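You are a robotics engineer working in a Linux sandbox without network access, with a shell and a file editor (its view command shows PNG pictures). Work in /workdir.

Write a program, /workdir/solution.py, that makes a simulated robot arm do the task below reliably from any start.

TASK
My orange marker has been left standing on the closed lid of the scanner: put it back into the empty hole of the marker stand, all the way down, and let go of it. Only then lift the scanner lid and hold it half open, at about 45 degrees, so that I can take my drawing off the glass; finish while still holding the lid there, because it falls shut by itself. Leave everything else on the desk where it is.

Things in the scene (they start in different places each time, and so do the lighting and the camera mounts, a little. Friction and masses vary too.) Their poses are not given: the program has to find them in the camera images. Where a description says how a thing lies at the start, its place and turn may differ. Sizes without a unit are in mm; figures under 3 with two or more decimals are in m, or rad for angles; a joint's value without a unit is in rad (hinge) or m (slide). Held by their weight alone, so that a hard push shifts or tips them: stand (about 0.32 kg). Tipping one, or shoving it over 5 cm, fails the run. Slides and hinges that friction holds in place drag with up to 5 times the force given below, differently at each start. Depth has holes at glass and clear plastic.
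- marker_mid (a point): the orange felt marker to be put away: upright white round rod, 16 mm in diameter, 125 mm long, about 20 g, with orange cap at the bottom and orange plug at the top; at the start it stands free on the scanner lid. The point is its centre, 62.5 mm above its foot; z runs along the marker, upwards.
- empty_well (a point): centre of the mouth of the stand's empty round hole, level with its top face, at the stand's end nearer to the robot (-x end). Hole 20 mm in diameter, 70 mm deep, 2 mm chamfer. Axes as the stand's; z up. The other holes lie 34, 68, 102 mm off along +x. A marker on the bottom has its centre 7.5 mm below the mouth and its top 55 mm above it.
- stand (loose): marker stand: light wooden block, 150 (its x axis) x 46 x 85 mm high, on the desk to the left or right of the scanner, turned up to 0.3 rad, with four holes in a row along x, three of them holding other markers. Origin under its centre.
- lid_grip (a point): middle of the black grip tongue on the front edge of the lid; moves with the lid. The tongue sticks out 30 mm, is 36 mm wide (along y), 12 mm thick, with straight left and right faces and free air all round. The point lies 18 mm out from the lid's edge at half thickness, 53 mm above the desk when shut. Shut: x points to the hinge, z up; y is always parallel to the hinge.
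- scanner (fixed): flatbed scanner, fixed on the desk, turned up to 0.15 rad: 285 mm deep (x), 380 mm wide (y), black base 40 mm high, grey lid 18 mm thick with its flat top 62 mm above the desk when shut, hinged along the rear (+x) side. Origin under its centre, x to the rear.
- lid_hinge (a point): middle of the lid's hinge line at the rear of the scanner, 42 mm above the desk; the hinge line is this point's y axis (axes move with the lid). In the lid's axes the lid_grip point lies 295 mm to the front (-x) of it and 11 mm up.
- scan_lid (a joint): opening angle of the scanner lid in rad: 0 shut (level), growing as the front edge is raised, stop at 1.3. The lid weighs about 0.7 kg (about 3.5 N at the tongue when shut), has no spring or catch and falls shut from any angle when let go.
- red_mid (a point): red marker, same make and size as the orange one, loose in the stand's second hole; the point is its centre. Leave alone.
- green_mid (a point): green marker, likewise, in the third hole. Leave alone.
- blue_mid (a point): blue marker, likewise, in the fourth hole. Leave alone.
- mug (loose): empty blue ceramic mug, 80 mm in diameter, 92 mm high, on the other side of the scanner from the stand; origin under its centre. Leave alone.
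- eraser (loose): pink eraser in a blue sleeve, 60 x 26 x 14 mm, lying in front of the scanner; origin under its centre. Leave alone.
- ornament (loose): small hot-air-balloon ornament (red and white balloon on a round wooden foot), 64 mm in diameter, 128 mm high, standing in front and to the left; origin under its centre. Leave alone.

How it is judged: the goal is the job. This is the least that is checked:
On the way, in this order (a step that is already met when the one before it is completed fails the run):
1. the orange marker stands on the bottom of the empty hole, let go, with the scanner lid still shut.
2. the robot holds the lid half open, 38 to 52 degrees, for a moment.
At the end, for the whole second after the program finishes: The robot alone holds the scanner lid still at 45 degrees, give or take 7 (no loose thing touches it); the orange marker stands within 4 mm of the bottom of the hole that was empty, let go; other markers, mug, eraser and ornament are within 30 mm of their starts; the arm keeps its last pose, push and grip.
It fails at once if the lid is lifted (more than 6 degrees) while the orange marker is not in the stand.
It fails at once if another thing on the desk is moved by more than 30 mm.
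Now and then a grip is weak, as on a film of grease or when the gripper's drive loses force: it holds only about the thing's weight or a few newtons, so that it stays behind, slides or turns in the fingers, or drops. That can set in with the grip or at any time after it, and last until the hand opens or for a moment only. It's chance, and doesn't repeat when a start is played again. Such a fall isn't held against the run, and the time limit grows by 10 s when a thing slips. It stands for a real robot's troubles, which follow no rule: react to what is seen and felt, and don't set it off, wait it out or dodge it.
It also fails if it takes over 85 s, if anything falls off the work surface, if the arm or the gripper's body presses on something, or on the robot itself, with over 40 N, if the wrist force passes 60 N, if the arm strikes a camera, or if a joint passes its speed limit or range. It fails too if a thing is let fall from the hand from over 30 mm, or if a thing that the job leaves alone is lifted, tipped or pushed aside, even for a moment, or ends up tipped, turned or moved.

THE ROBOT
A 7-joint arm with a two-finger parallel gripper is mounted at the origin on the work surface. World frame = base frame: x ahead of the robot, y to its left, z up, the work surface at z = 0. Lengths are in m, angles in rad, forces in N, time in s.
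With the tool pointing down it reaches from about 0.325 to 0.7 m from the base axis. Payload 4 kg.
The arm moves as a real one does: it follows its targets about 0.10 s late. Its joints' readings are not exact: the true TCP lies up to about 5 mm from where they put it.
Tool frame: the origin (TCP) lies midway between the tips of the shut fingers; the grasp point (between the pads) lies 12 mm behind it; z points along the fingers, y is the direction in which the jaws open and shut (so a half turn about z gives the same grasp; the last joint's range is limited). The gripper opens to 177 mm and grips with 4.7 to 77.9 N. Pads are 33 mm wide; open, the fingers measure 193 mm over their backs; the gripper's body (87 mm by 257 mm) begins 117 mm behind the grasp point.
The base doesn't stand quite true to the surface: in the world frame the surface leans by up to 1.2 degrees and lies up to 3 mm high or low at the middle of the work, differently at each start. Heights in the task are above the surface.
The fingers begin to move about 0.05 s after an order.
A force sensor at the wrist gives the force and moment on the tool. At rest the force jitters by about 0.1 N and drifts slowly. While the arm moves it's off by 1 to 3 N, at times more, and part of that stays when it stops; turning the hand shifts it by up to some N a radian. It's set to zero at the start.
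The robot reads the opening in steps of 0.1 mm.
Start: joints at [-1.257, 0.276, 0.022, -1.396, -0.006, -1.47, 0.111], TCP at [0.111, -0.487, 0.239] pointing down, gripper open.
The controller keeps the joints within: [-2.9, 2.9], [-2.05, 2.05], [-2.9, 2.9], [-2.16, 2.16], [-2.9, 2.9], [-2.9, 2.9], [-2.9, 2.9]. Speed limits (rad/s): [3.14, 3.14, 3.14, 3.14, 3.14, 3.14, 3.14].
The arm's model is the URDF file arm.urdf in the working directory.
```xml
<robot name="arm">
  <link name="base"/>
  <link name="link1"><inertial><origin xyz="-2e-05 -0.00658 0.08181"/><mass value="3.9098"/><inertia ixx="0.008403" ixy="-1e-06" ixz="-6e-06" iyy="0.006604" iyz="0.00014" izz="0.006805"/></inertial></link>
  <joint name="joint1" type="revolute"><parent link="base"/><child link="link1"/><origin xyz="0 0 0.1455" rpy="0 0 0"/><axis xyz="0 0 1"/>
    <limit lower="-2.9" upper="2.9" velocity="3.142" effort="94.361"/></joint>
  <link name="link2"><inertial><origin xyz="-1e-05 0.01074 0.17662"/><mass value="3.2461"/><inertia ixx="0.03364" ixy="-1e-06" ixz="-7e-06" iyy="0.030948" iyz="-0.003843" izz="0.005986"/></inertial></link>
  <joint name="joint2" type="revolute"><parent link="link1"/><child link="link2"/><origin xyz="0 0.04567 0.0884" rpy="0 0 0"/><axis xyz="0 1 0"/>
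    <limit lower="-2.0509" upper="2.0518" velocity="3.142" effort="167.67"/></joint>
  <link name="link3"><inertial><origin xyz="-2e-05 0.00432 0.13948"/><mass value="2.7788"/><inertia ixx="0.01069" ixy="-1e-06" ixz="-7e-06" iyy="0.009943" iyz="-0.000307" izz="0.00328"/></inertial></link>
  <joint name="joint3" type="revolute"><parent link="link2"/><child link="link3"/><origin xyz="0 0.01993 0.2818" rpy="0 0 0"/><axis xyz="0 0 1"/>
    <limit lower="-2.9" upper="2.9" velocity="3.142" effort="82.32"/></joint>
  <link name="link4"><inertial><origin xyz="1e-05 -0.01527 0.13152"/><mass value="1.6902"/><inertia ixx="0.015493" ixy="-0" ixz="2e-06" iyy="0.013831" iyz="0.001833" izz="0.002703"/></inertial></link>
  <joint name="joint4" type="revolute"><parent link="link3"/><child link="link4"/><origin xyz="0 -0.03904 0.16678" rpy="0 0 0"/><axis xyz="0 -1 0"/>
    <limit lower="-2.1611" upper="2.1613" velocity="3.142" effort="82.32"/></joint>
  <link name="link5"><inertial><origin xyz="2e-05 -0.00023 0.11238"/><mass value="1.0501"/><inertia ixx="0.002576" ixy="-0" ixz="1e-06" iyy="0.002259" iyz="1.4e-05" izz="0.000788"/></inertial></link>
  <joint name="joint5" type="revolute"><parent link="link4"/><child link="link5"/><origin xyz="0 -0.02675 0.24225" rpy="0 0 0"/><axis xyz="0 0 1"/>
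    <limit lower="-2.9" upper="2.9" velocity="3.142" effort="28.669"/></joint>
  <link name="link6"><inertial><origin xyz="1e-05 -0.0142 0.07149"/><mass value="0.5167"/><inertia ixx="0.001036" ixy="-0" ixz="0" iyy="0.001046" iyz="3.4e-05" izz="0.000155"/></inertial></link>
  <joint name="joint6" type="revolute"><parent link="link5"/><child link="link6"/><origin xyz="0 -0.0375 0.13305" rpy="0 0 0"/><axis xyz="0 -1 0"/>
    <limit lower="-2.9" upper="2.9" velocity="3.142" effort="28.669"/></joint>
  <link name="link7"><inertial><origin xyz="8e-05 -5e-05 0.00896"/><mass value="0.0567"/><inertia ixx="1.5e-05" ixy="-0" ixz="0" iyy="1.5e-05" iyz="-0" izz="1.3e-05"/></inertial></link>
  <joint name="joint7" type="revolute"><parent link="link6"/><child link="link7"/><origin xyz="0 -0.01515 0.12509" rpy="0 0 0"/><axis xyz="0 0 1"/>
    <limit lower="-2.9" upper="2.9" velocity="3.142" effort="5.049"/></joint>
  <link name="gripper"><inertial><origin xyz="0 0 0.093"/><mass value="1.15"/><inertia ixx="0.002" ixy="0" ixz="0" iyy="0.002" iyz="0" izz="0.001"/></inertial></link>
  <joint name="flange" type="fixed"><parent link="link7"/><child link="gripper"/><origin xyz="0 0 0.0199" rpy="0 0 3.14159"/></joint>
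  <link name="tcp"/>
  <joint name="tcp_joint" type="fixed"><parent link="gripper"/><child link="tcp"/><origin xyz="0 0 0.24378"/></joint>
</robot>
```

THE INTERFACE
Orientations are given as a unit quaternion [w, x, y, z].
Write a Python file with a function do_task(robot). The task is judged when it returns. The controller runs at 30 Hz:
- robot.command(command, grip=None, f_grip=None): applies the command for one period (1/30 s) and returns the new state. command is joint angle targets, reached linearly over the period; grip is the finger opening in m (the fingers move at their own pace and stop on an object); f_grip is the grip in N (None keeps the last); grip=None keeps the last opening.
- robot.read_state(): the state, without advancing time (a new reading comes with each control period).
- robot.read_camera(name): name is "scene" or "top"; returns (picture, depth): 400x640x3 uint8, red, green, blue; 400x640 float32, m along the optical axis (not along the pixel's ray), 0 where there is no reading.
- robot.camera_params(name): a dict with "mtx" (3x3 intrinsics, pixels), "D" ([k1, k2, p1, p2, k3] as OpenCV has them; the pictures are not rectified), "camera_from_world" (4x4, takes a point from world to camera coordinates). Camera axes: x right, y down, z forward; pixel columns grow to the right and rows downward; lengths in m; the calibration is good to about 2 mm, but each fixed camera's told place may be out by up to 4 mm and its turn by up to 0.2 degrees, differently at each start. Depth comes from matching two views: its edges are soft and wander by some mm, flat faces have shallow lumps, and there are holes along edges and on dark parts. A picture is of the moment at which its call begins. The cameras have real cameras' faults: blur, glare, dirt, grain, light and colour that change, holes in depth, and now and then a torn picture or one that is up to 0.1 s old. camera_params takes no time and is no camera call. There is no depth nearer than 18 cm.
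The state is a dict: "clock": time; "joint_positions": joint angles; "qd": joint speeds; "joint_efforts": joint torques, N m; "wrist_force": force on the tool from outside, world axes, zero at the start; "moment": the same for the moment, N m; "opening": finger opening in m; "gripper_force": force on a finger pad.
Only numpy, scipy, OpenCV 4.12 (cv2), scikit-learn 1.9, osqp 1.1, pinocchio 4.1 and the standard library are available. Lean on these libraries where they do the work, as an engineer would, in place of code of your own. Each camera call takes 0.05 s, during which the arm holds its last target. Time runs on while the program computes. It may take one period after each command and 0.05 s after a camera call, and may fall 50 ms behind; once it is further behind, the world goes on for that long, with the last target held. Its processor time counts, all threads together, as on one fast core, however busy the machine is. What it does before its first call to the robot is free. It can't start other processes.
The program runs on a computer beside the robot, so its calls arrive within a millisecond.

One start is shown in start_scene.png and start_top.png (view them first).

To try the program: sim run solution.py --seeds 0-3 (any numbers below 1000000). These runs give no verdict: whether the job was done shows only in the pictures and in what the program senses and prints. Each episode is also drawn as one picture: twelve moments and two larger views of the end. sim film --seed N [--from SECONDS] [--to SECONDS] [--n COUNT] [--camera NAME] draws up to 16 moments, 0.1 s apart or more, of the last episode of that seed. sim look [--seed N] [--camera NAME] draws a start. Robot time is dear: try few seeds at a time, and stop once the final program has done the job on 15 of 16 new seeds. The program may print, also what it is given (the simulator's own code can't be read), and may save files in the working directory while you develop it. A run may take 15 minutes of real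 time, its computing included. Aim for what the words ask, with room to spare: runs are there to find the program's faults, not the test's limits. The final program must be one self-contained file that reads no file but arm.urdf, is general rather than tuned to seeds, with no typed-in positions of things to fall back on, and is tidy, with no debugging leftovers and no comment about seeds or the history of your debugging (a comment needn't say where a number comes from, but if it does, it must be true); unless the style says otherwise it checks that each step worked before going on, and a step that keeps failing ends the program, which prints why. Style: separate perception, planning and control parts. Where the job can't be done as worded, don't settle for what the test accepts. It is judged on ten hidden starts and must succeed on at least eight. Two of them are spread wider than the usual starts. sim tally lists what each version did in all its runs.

View /workdir/start_scene.png

View /workdir/start_top.png

```bash
cd /workdir; ls -la; sim --help; sim run --help; sim look --help; sim film --help; nproc; python3 -V; python3 -c "import matplotlib"
```

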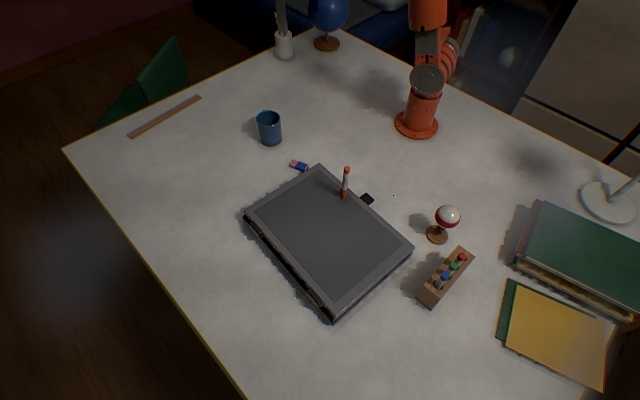

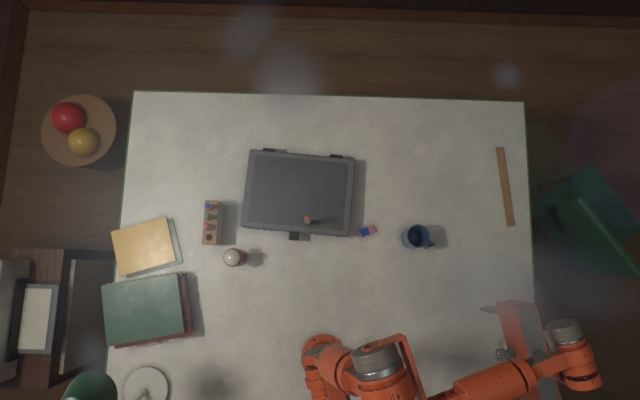

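```text
total 584
drwxr-xr-x  3 agent agent   4096 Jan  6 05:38 .
drwxr-xr-x 23 root  root    4096 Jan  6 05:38 ..
-rw-r--r--  1 agent agent   3474 Jan  1  1970 arm.urdf
drwxr-xr-x  2 agent agent   4096 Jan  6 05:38 pics
-rw-r--r--  1 agent agent 296976 Jan  1  1970 start_scene.png
-rw-r--r--  1 agent agent 280490 Jan  1  1970 start_top.png
usage: sim [-h] {run,look,film,tally} ...

positional arguments:
  {run,look,film,tally}

options:
  -h, --help            show this help message and exit
usage: sim run [-h] [--seeds SEEDS] [--film] program

positional arguments:
  program

options:
  -h, --help     show this help message and exit
  --seeds SEEDS
  --film
usage: sim look [-h] [--seed SEED] [--camera CAMERA]

options:
  -h, --help       show this help message and exit
  --seed SEED
  --camera CAMERA
usage: sim film [-h] [--seed SEED] [--from START] [--to STOP] [--n N]
                [--camera CAMERA]

options:
  -h, --help       show this help message and exit
  --seed SEED
  --from START
  --to STOP
  --n N
  --camera CAMERA
4
Python 3.13.15
Traceback (most recent call last):
  File "<string>", line 1, in <module>
    import matplotlib
ModuleNotFoundError: No module named 'matplotlib'
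```

```bash
cd /workdir; mkdir -p data; cat > grab.py <<'E'
import numpy as np, os, time, pickle
def do_task(robot):
    d={'state':robot.read_state()}
    for c in ('scene','top'):
        d[c+'_p']=robot.camera_params(c)
        d[c]=[robot.read_camera(c) for i in range(6)]
    n=len(os.listdir('data'))
    pickle.dump(d,open(f'data/s{n}.pkl','wb'))
    print(n)
    if n<2: print(d['state'],d['scene_p'],d['top_p'])
E
time sim run grab.py --seeds 0-11; ls data pics; cat arm.urdf | tail -5
```

```text
seed 0: ran (1.9 s)
  peaks (forces smoothed over 0.04 s; joint_speed as a share of its limit): {'wrist_N': 0.17, 'joint_speed': 0.0}
  printed:
    3
seed 1: ran (1.9 s)
  peaks (forces smoothed over 0.04 s; joint_speed as a share of its limit): {'wrist_N': 0.34, 'joint_speed': 0.0}
  printed:
    1
    {'clock': 0.0, 'joint_positions': array([-1.25895869,  0.27573506,  0.0259453 , -1.40020466, -0.00423638,
           -1.47152786,  0.11317543]), 'qd': array([ 7.88193957e-04, -4.01862128e-04,  2.46005376e-03,  1.21551286e-03,
            1.56964816e-03,  1.03734340e-03,  9.60947505e-05]), 'joint_efforts': array([  0.65222657, -28.23605419,  -0.58373133,  11.8439406 ,
            -0.8656742 ,   0.0497818 ,   0.04180851]), 'wrist_force': array([0., 0., 0.]), 'moment': array([ 0.00365516, -0.00836285,  0.00247423]), 'gripper_force': 0.0, 'opening': 0.177378} {'mtx': array([[339.01,   0.  , 316.53],
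           [  0.  , 338.1 , 192.51],
           [  0.  ,   0.  ,   1.  ]]), 'D': array([ 0.057, -0.05 ,  0.   ,  0.   ,  0.   ]), 'camera_from_world': array([[-0.67264875,  0.73981253,  0.01486897,  0.33731369],
           [ 0.57929843,  0.53899642, -0.61147052, -0.25740663],
           [-0.46038787, -0.40269131, -0.7911275 ,  1.20826293],
           [ 0.        ,  0.        ,  0.        ,  1.        ]])} {'mtx': array([[390.7 ,   0.  , 324.14],
           [  0.  , 390.15, 202.49],
           [  0.  ,   0.  ,   1.  ]]), 'D': array([-0.05513,  0.06234, -0.00062,  0.00087, -0.02063]), 'camera_from_world': array([[-2.03996766e-02, -9.99791835e-01, -3.75010036e-04,
             1.67347306e-02],
           [-9.90942727e-01,  2.02689117e-02, -1.32746689e-01,
             5.38442718e-01],
           [ 1.32726656e-01, -2.33637604e-03, -9.91149926e-01,
             1.35963851e+00],
           [ 0.00000000e+00,  0.00000000e+00,  0.00000000e+00,
             1.00000000e+00]])}
seed 2: ran (1.9 s)
  peaks (forces smoothed over 0.04 s; joint_speed as a share of its limit): {'wrist_N': 0.57, 'joint_speed': 0.0}
  printed:
    0
    {'clock': 0.0, 'joint_positions': array([-1.25509809,  0.27971231,  0.02613806, -1.40006275, -0.00606464,
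           -1.47176463,  0.11090894]), 'qd': array([ 0.00061235,  0.00390254,  0.00112106, -0.00294668, -0.00077838,
            0.00134049, -0.00131118]), 'joint_efforts': array([-2.31353083e-01, -2.10213667e+01, -1.05099580e+00,  1.17392368e+01,
           -1.59871166e+00,  9.72519717e-02,  4.25953120e-03]), 'wrist_force': array([0., 0., 0.]), 'moment': array([ 0.00092054,  0.00480252, -0.00261563]), 'gripper_force': 0.0, 'opening': 0.177378} {'mtx': array([[339.01,   0.  , 316.53],
           [  0.  , 338.1 , 192.51],
           [  0.  ,   0.  ,   1.  ]]), 'D': array([ 0.057, -0.05 ,  0.   ,  0.   ,  0.   ]), 'camera_from_world': array([[-0.6994639 ,  0.71462503, -0.00783085,  0.37794023],
           [ 0.5724665 ,  0.55369466, -0.60473492, -0.25103906],
           [-0.42782281, -0.42747314, -0.79638832,  1.22743476],
           [ 0.        ,  0.        ,  0.        ,  1.        ]])} {'mtx': array([[390.7 ,   0.  , 324.14],
           [  0.  , 390.15, 202.49],
           [  0.  ,   0.  ,   1.  ]]), 'D': array([-0.05513,  0.06234, -0.00062,  0.00087, -0.02063]), 'camera_from_world': array([[ 0.01232464, -0.99986776,  0.01060956, -0.01402211],
           [-0.98882072, -0.01376391, -0.14847268,  0.54159029],
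           [ 0.14859908, -0.00866108, -0.9888596 ,  1.35419888],
           [ 0.        ,  0.        ,  0.        ,  1.        ]])}
seed 3: ran (1.9 s)
  peaks (forces smoothed over 0.04 s; joint_speed as a share of its limit): {'wrist_N': 0.73, 'joint_speed': 0.0}
  printed:
    2
seed 4: ran (1.9 s)
  peaks (forces smoothed over 0.04 s; joint_speed as a share of its limit): {'wrist_N': 0.76, 'joint_speed': 0.0}
  printed:
    4
seed 5: ran (1.9 s)
  peaks (forces smoothed over 0.04 s; joint_speed as a share of its limit): {'wrist_N': 0.13, 'joint_speed': 0.0}
  printed:
    5
seed 6: ran (1.9 s)
  peaks (forces smoothed over 0.04 s; joint_speed as a share of its limit): {'wrist_N': 0.06, 'joint_speed': 0.0}
  printed:
    6
seed 7: ran (1.9 s)
  peaks (forces smoothed over 0.04 s; joint_speed as a share of its limit): {'wrist_N': 0.51, 'joint_speed': 0.0}
  printed:
    7
seed 8: ran (1.9 s)
  peaks (forces smoothed over 0.04 s; joint_speed as a share of its limit): {'wrist_N': 0.17, 'joint_speed': 0.0}
  printed:
    8
seed 9: ran (1.9 s)
  peaks (forces smoothed over 0.04 s; joint_speed as a share of its limit): {'wrist_N': 0.21, 'joint_speed': 0.0}
  printed:
    9
seed 10: ran (1.9 s)
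  peaks (forces smoothed over 0.04 s; joint_speed as a share of its limit): {'wrist_N': 0.67, 'joint_speed': 0.0}
  printed:
    11
seed 11: ran (1.9 s)
  peaks (forces smoothed over 0.04 s; joint_speed as a share of its limit): {'wrist_N': 0.01, 'joint_speed': 0.0}
  printed:
    10
12 run
data:
s0.pkl
s1.pkl
s10.pkl
s11.pkl
s2.pkl
s3.pkl
s4.pkl
s5.pkl
s6.pkl
s7.pkl
s8.pkl
s9.pkl

pics:
  <link name="gripper"><inertial><origin xyz="0 0 0.093"/><mass value="1.15"/><inertia ixx="0.002" ixy="0" ixz="0" iyy="0.002" iyz="0" izz="0.001"/></inertial></link>
  <joint name="flange" type="fixed"><parent link="link7"/><child link="gripper"/><origin xyz="0 0 0.0199" rpy="0 0 3.14159"/></joint>
  <link name="tcp"/>
  <joint name="tcp_joint" type="fixed"><parent link="gripper"/><child link="tcp"/><origin xyz="0 0 0.24378"/></joint>
</robot>

real	0m27.689s
user	0m0.026s
sys	0m0.007s
```

```bash
cd /workdir; cat > v1.py <<'E'
import pickle,numpy as np,cv2
for c in('top','scene'):
    T=[]
    for i in range(12):
        d=pickle.load(open(f'data/s{i}.pkl','rb'))
        im=d[c][0][0]
        im=im[110:330,150:490] if c=='top' else im[90:350,170:520]
        T.append(cv2.resize(im[...,::-1],None,fx=1.5,fy=1.5,interpolation=cv2.INTER_CUBIC))
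    cv2.imwrite(f'pics/{c}_all.png',np.vstack([np.hstack(T[k:k+3]) for k in range(0,12,3)]))
d=pickle.load(open('data/s0.pkl','rb'))
T=[]
for c in('top','scene'):
    im,z=d[c][0];p=d[c+'_p']
    uv=np.mgrid[:400,:640][::-1].reshape(2,-1).T.astype(float)
    xy=cv2.undistortPoints(uv[:,None],p['mtx'],p['D'])[:,0]
    P=np.c_[xy,np.ones(len(xy))]*z.reshape(-1,1)
    W=np.linalg.inv(p['camera_from_world']);print(W[:3,3])
    P=(P@W[:3,:3].T+W[:3,3]).reshape(400,640,3)
    h=cv2.applyColorMap(np.clip((P[...,2]+.02)/.22*255,0,255).astype(np.uint8),cv2.COLORMAP_TURBO);h[z==0]=0
    s=np.s_[100:340,160:500]
    T.append(cv2.resize(np.hstack([im[s][...,::-1],h[s]]),None,fx=2.7,fy=2.7,interpolation=cv2.INTER_NEAREST))
cv2.imwrite('pics/d.png',np.vstack(T))
E
python3 v1.py
```

View /workdir/pics/top_all.png

View /workdir/pics/scene_all.png

View /workdir/pics/d.png

```text
[0.33447581 0.00516296 1.41967269]
[0.93319159 0.39360883 0.8286622 ]
```

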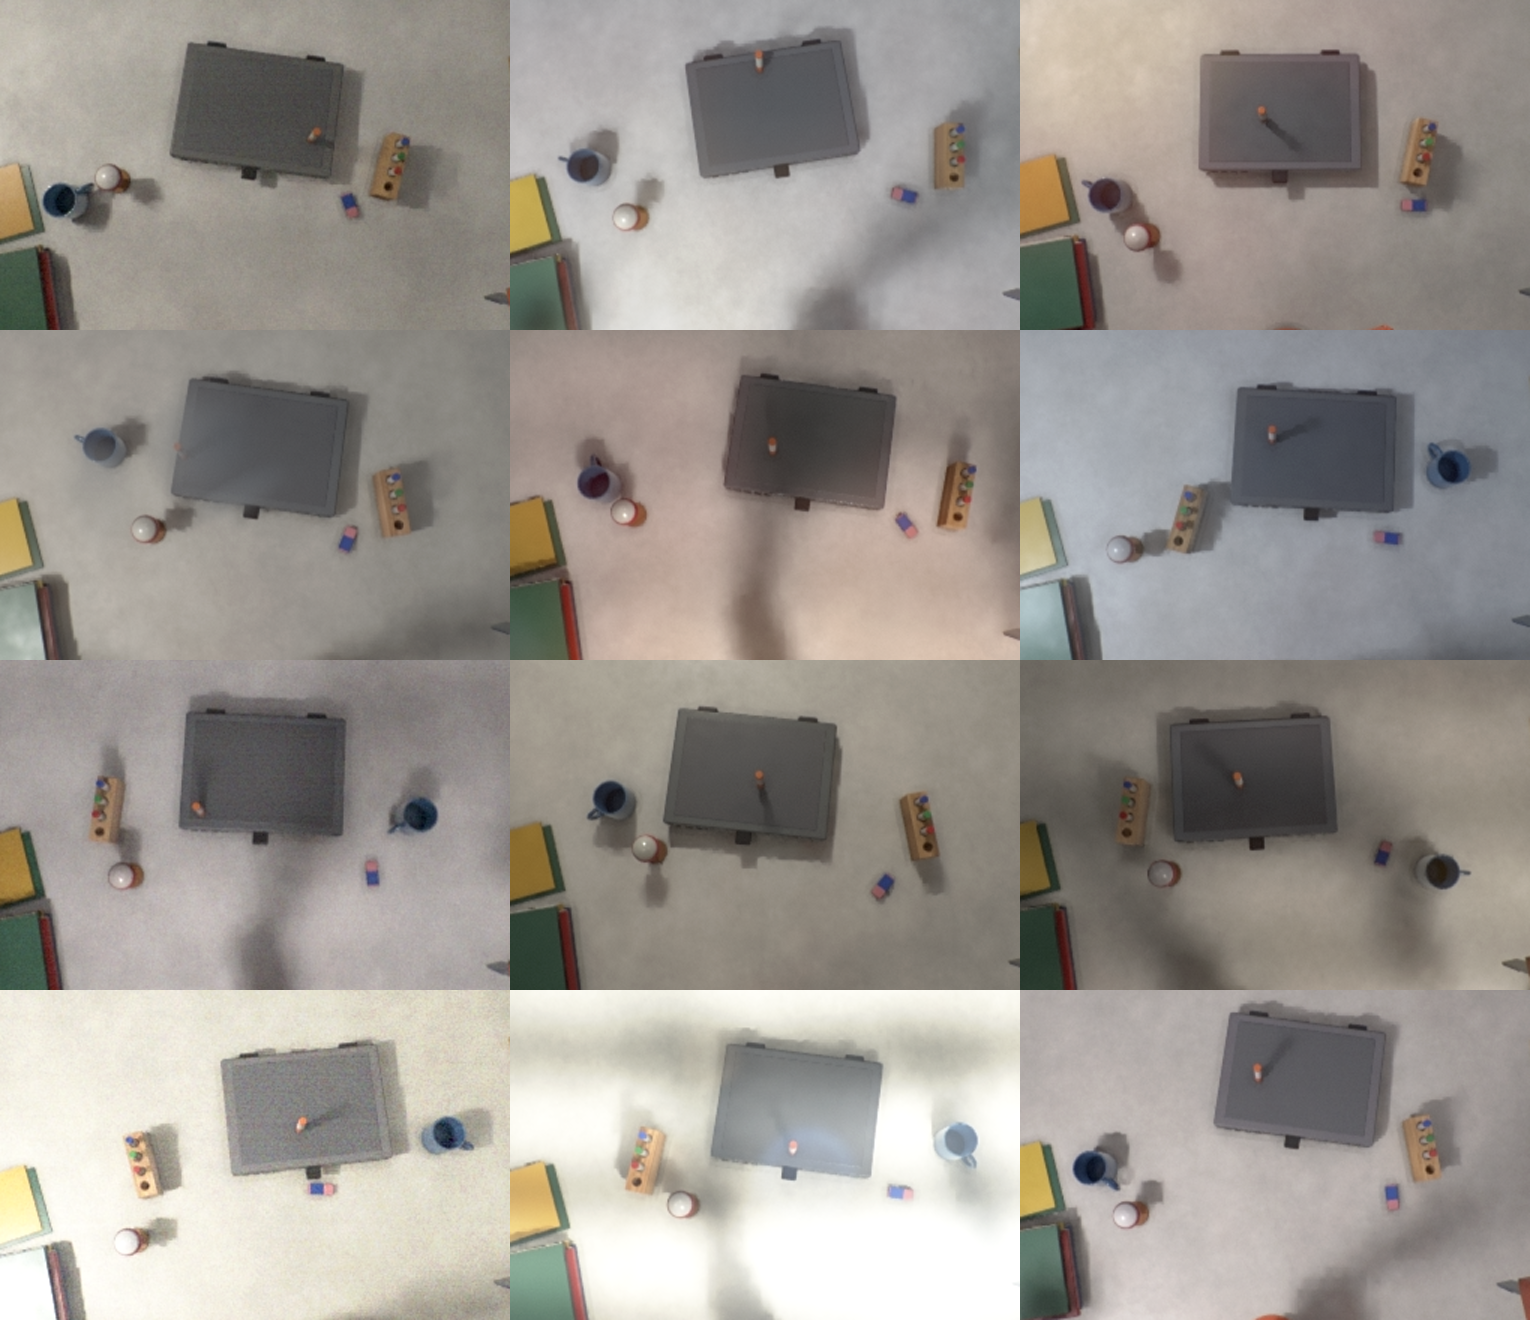

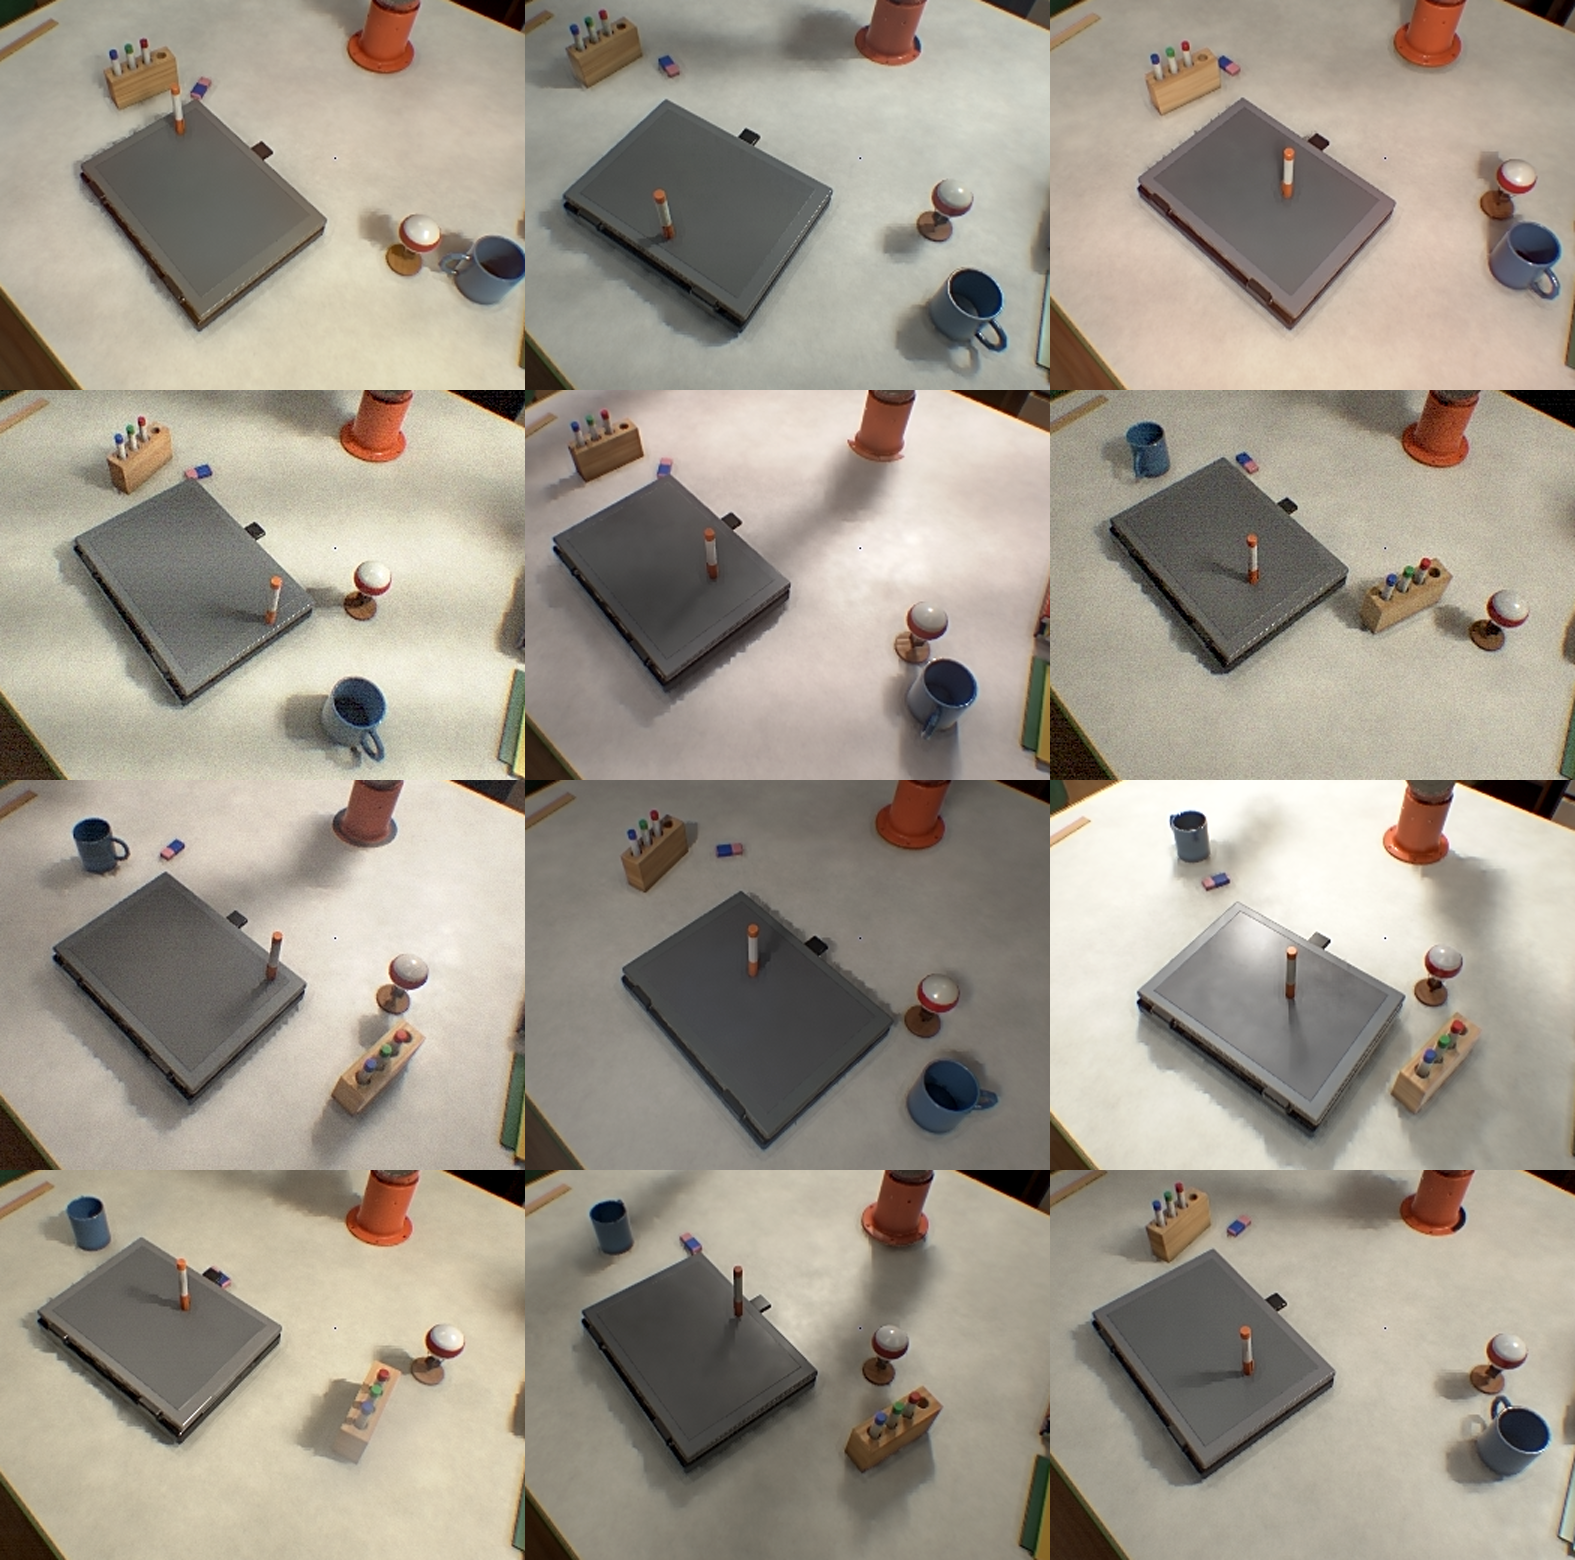

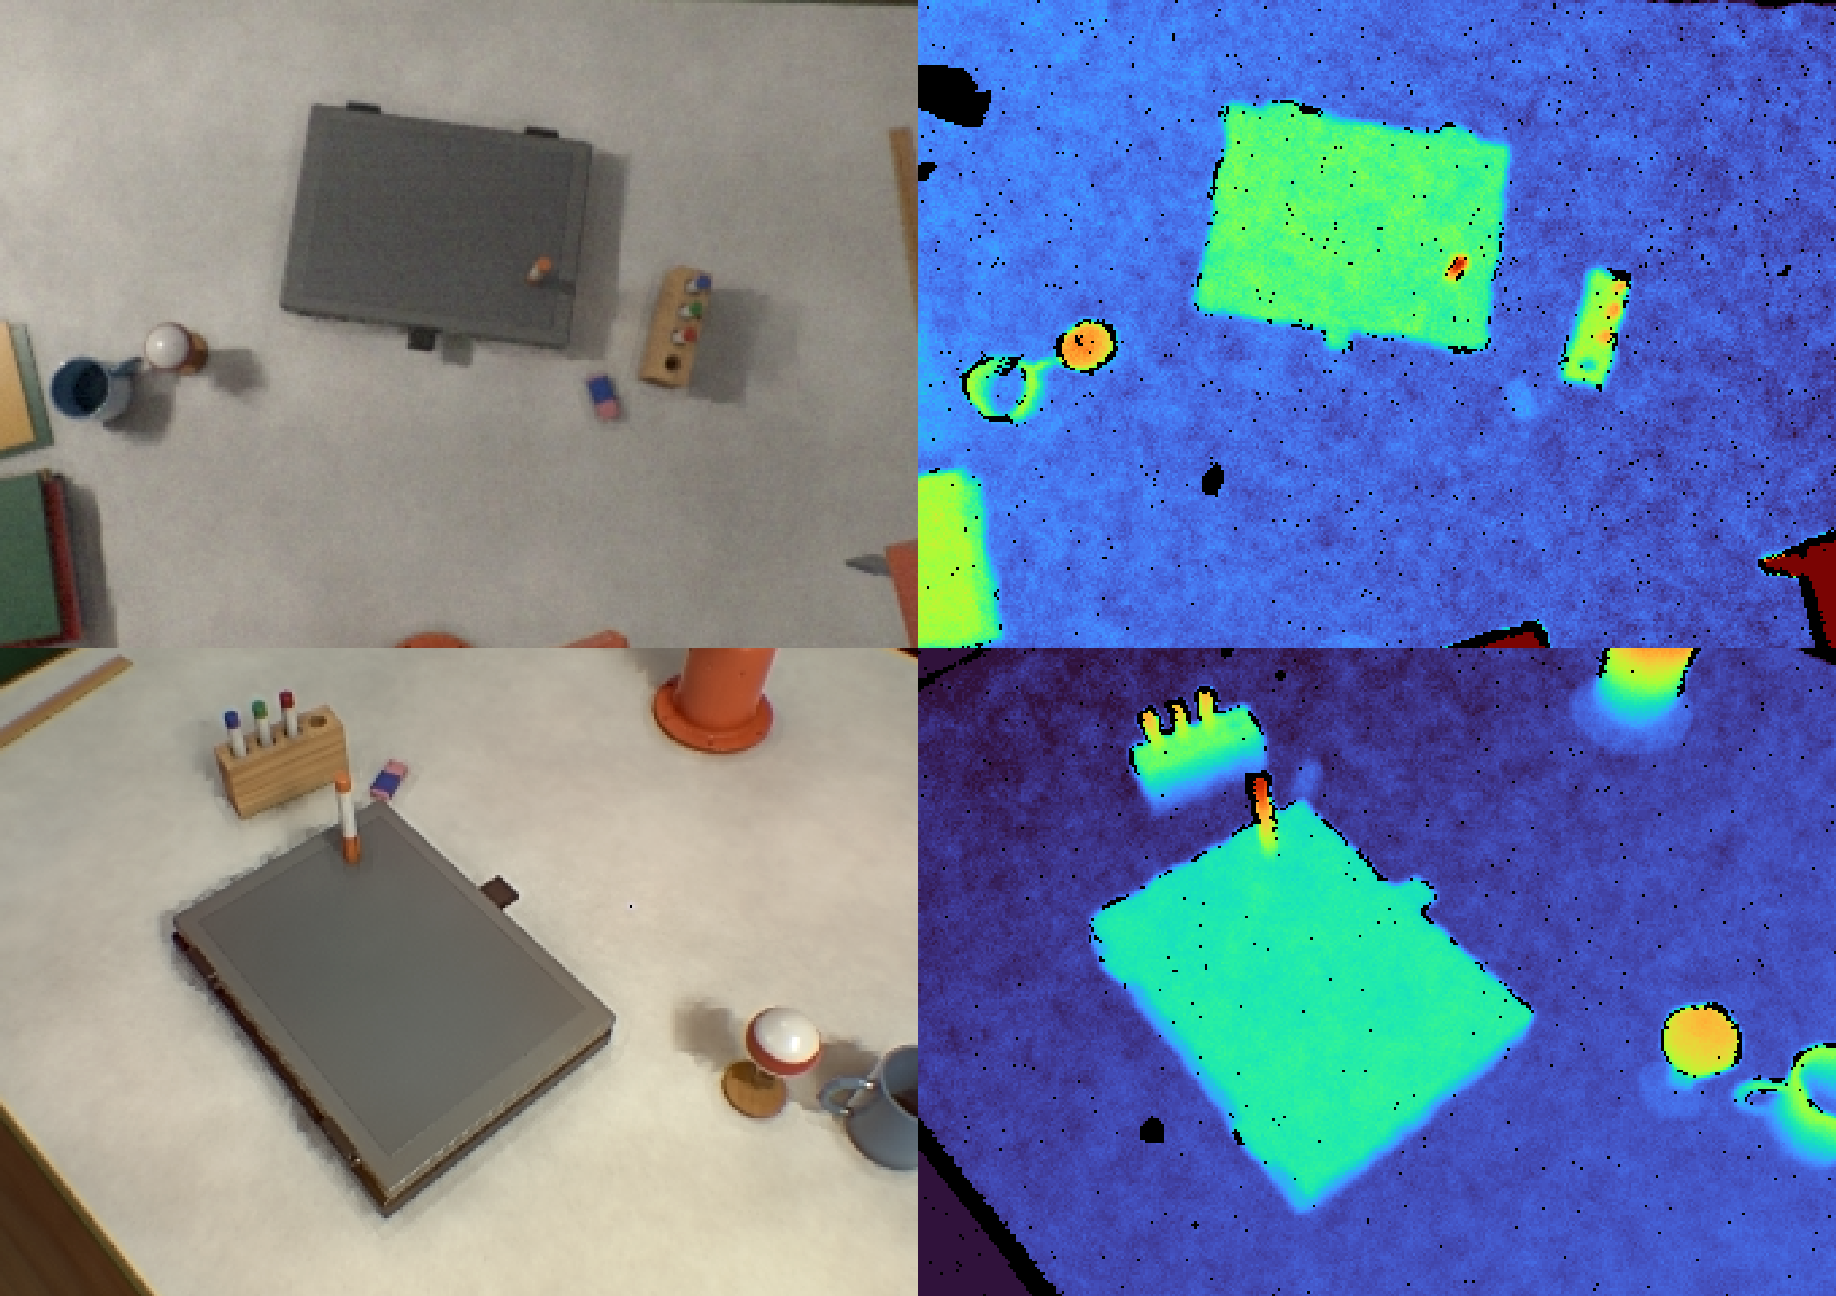

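```bash
cd /workdir; cat > v2.py <<'E'
import pickle,numpy as np,cv2
from scipy import ndimage as ni
rows=[]
for i in range(12):
  d=pickle.load(open(f'data/s{i}.pkl','rb'));T=[];st=None
  for c in('top','scene'):
    p=d[c+'_p'];im=np.median([f[0] for f in d[c]],0).astype(np.uint8)
    Z=np.array([f[1] for f in d[c]]);n=(Z>0).sum(0);z=Z.sum(0)/np.maximum(n,1)
    uv=np.mgrid[:400,:640][::-1].reshape(2,-1).T.astype(float)
    xy=cv2.undistortPoints(uv[:,None],p['mtx'],p['D'])[:,0]
    W=np.linalg.inv(p['camera_from_world'])
    P=((np.c_[xy,np.ones(len(xy))]*z.reshape(-1,1))@W[:3,:3].T+W[:3,3]).reshape(400,640,3)
    roi=(z>0)&(P[...,0]>.2)&(P[...,0]<.8)&(abs(P[...,1])<.5)
    m=roi&(abs(P[...,2])<.025)
    for t in(.01,.005,.004):
        A=np.c_[P[m][:,:2]-[.5,0],np.ones(m.sum())];k=np.linalg.lstsq(A,P[m][:,2],rcond=None)[0]
        h=P[...,2]-(P[...,:2]-[.5,0])@k[:2]-k[2];m=roi&(abs(h)<t)
    lid=roi&(abs(h-.062)<.01);lid=ni.binary_erosion(ni.binary_closing(lid),iterations=5)&(z>0)
    print(i,c,'plane deg',np.degrees(k[:2]).round(2),'z',(k[2]*1e3).round(1),'sd',(h[m].std()*1e3).round(2),'temporal',(np.median(Z.std(0)[m])*1e3).round(2),'lid',(np.median(h[lid])*1e3).round(1),P[lid].mean(0).round(4), 'means',[int(f[0].mean()) for f in d[c]])
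    if c=='top':
        s=ni.binary_closing(roi&(h>.07));L,nn=ni.label(s)
        for j in range(1,nn+1):
            q=P[(L==j)&(z>0)]
            if len(q)>100:
                r=cv2.minAreaRect(q[:,:2].astype(np.float32))
                if .13<max(r[1])<.18 and min(r[1])<.07: st=np.r_[r[0],.085]
        print('   stand',st)
    R=p['camera_from_world'];u=cv2.projectPoints(st[None],cv2.Rodrigues(R[:3,:3])[0],R[:3,3],p['mtx'],p['D'])[0].ravel().astype(int)
    s=np.s_[u[1]-35:u[1]+45,u[0]-40:u[0]+40]
    hh=cv2.applyColorMap(np.clip((h+.01)/.16*255,0,255).astype(np.uint8),cv2.COLORMAP_TURBO);hh[z==0]=0
    T+=[cv2.resize(im[s][...,::-1],None,fx=5,fy=5,interpolation=cv2.INTER_CUBIC)]
  rows.append(np.hstack(T))
cv2.imwrite('pics/d.png',np.vstack([np.hstack(rows[k:k+2]) for k in (2,4,6,8,10)]))
E
python3 v2.py
```

View /workdir/pics/d.png

```text
0 top plane deg [0.31 0.75] z 7.8 sd 1.89 temporal 3.38 lid 62.6 [0.6082 0.0103 0.071 ] means [87, 80, 73, 79, 89, 80]
   stand [ 0.4750891 -0.3096444  0.085    ]
0 scene plane deg [0.14 0.94] z -5.4 sd 1.31 temporal 1.86 lid 62.6 [0.6218 0.0334 0.058 ] means [106, 106, 106, 106, 106, 106]
1 top plane deg [-1.05  0.09] z 2.9 sd 1.91 temporal 4.2 lid 62.6 [0.6077 0.005  0.0635] means [107, 107, 107, 104, 107, 107]
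   stand [ 0.48640189 -0.4120394   0.085     ]
1 scene plane deg [-0.98 -0.01] z -3.2 sd 1.21 temporal 1.78 lid 62.7 [0.6286 0.0181 0.0573] means [100, 100, 100, 100, 100, 100]
2 top plane deg [1.11 0.22] z 1.2 sd 1.91 temporal 3.39 lid 61.9 [0.5813 0.0255 0.0648] means [92, 92, 95, 92, 101, 92]
   stand [ 0.49585509 -0.29928643  0.085     ]
2 scene plane deg [1.2  0.27] z -2.6 sd 1.31 temporal 1.84 lid 62.1 [0.6033 0.0543 0.0619] means [109, 109, 109, 109, 109, 109]
3 top plane deg [-0.04  0.7 ] z 5.3 sd 1.85 temporal 3.25 lid 62.1 [ 0.5892 -0.0071  0.0673] means [93, 96, 101, 96, 99, 99]
   stand [ 0.46084905 -0.3053439   0.085     ]
3 scene plane deg [-0.22  0.8 ] z 0.8 sd 1.28 temporal 1.85 lid 62.8 [0.6021 0.0059 0.0633] means [117, 116, 117, 117, 116, 117]
4 top plane deg [-0.72 -0.08] z -4.4 sd 1.88 temporal 3.46 lid 62.5 [ 0.6132 -0.0792  0.0568] means [94, 94, 115, 104, 94, 94]
   stand [ 0.48954493 -0.42213711  0.085     ]
4 scene plane deg [-0.86 -0.26] z 8.1 sd 1.31 temporal 1.87 lid 62.4 [ 0.6345 -0.0556  0.0687] means [102, 101, 102, 102, 101, 102]
5 top plane deg [-0.14  1.02] z -2.7 sd 1.9 temporal 4.11 lid 62.1 [ 0.5712 -0.0843  0.0578] means [94, 98, 113, 128, 113, 113]
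   stand [0.41497564 0.21565838 0.085     ]
5 scene plane deg [-0.17  0.85] z 2.7 sd 1.31 temporal 1.79 lid 62.2 [ 0.5955 -0.0624  0.0637] means [98, 98, 98, 98, 98, 98]
6 top plane deg [-0.83  0.15] z 3.7 sd 1.87 temporal 3.34 lid 62.5 [ 0.6058 -0.0157  0.0646] means [96, 100, 96, 96, 98, 103]
   stand [0.5154568  0.35648757 0.085     ]
6 scene plane deg [-0.77  0.28] z 3.0 sd 1.31 temporal 1.84 lid 62.6 [0.6269 0.0117 0.064 ] means [107, 107, 107, 107, 107, 107]
7 top plane deg [0.75 0.91] z -0.7 sd 1.88 temporal 3.32 lid 61.9 [0.5948 0.0703 0.0636] means [81, 90, 100, 88, 90, 90]
   stand [ 0.48377758 -0.32729238  0.085     ]
7 scene plane deg [0.38 0.93] z 5.0 sd 1.21 temporal 1.77 lid 62.0 [0.6134 0.1025 0.0694] means [72, 72, 72, 72, 72, 72]
8 top plane deg [-0.49 -0.15] z -1.4 sd 1.89 temporal 3.41 lid 62.8 [0.5819 0.0525 0.0607] means [70, 70, 62, 77, 57, 92]
   stand [0.49845251 0.33244145 0.085     ]
8 scene plane deg [-0.33 -0.22] z -1.8 sd 1.27 temporal 1.81 lid 62.6 [0.6074 0.081  0.0599] means [125, 125, 125, 125, 125, 125]
9 top plane deg [-0.73 -0.42] z -0.7 sd 1.92 temporal 5.11 lid 61.9 [ 0.5924 -0.1021  0.0609] means [143, 163, 143, 143, 143, 115]
   stand [0.47203958 0.28409067 0.085     ]
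9 scene plane deg [-0.71 -0.25] z -4.3 sd 1.27 temporal 1.79 lid 62.8 [ 0.6046 -0.0793  0.0576] means [111, 111, 111, 111, 111, 111]
10 top plane deg [ 0.21 -0.45] z -2.2 sd 1.92 temporal 522.3 lid 62.4 [ 0.583  -0.0458  0.0609] means [164, 146, 166, 165, 180, 165]
   stand [0.46686894 0.31734839 0.085     ]
10 scene plane deg [ 0.33 -0.4 ] z -4.6 sd 1.3 temporal 1.81 lid 62.4 [ 0.6028 -0.0219  0.0585] means [83, 83, 83, 83, 83, 83]
11 top plane deg [-0.81  0.58] z 4.8 sd 1.89 temporal 3.42 lid 62.5 [ 0.635  -0.0523  0.0649] means [106, 121, 106, 99, 106, 116]
   stand [ 0.48235157 -0.33951238  0.085     ]
11 scene plane deg [-0.67  0.54] z 1.7 sd 1.3 temporal 1.81 lid 62.5 [ 0.6583 -0.0255  0.062 ] means [101, 101, 101, 101, 101, 101]
```

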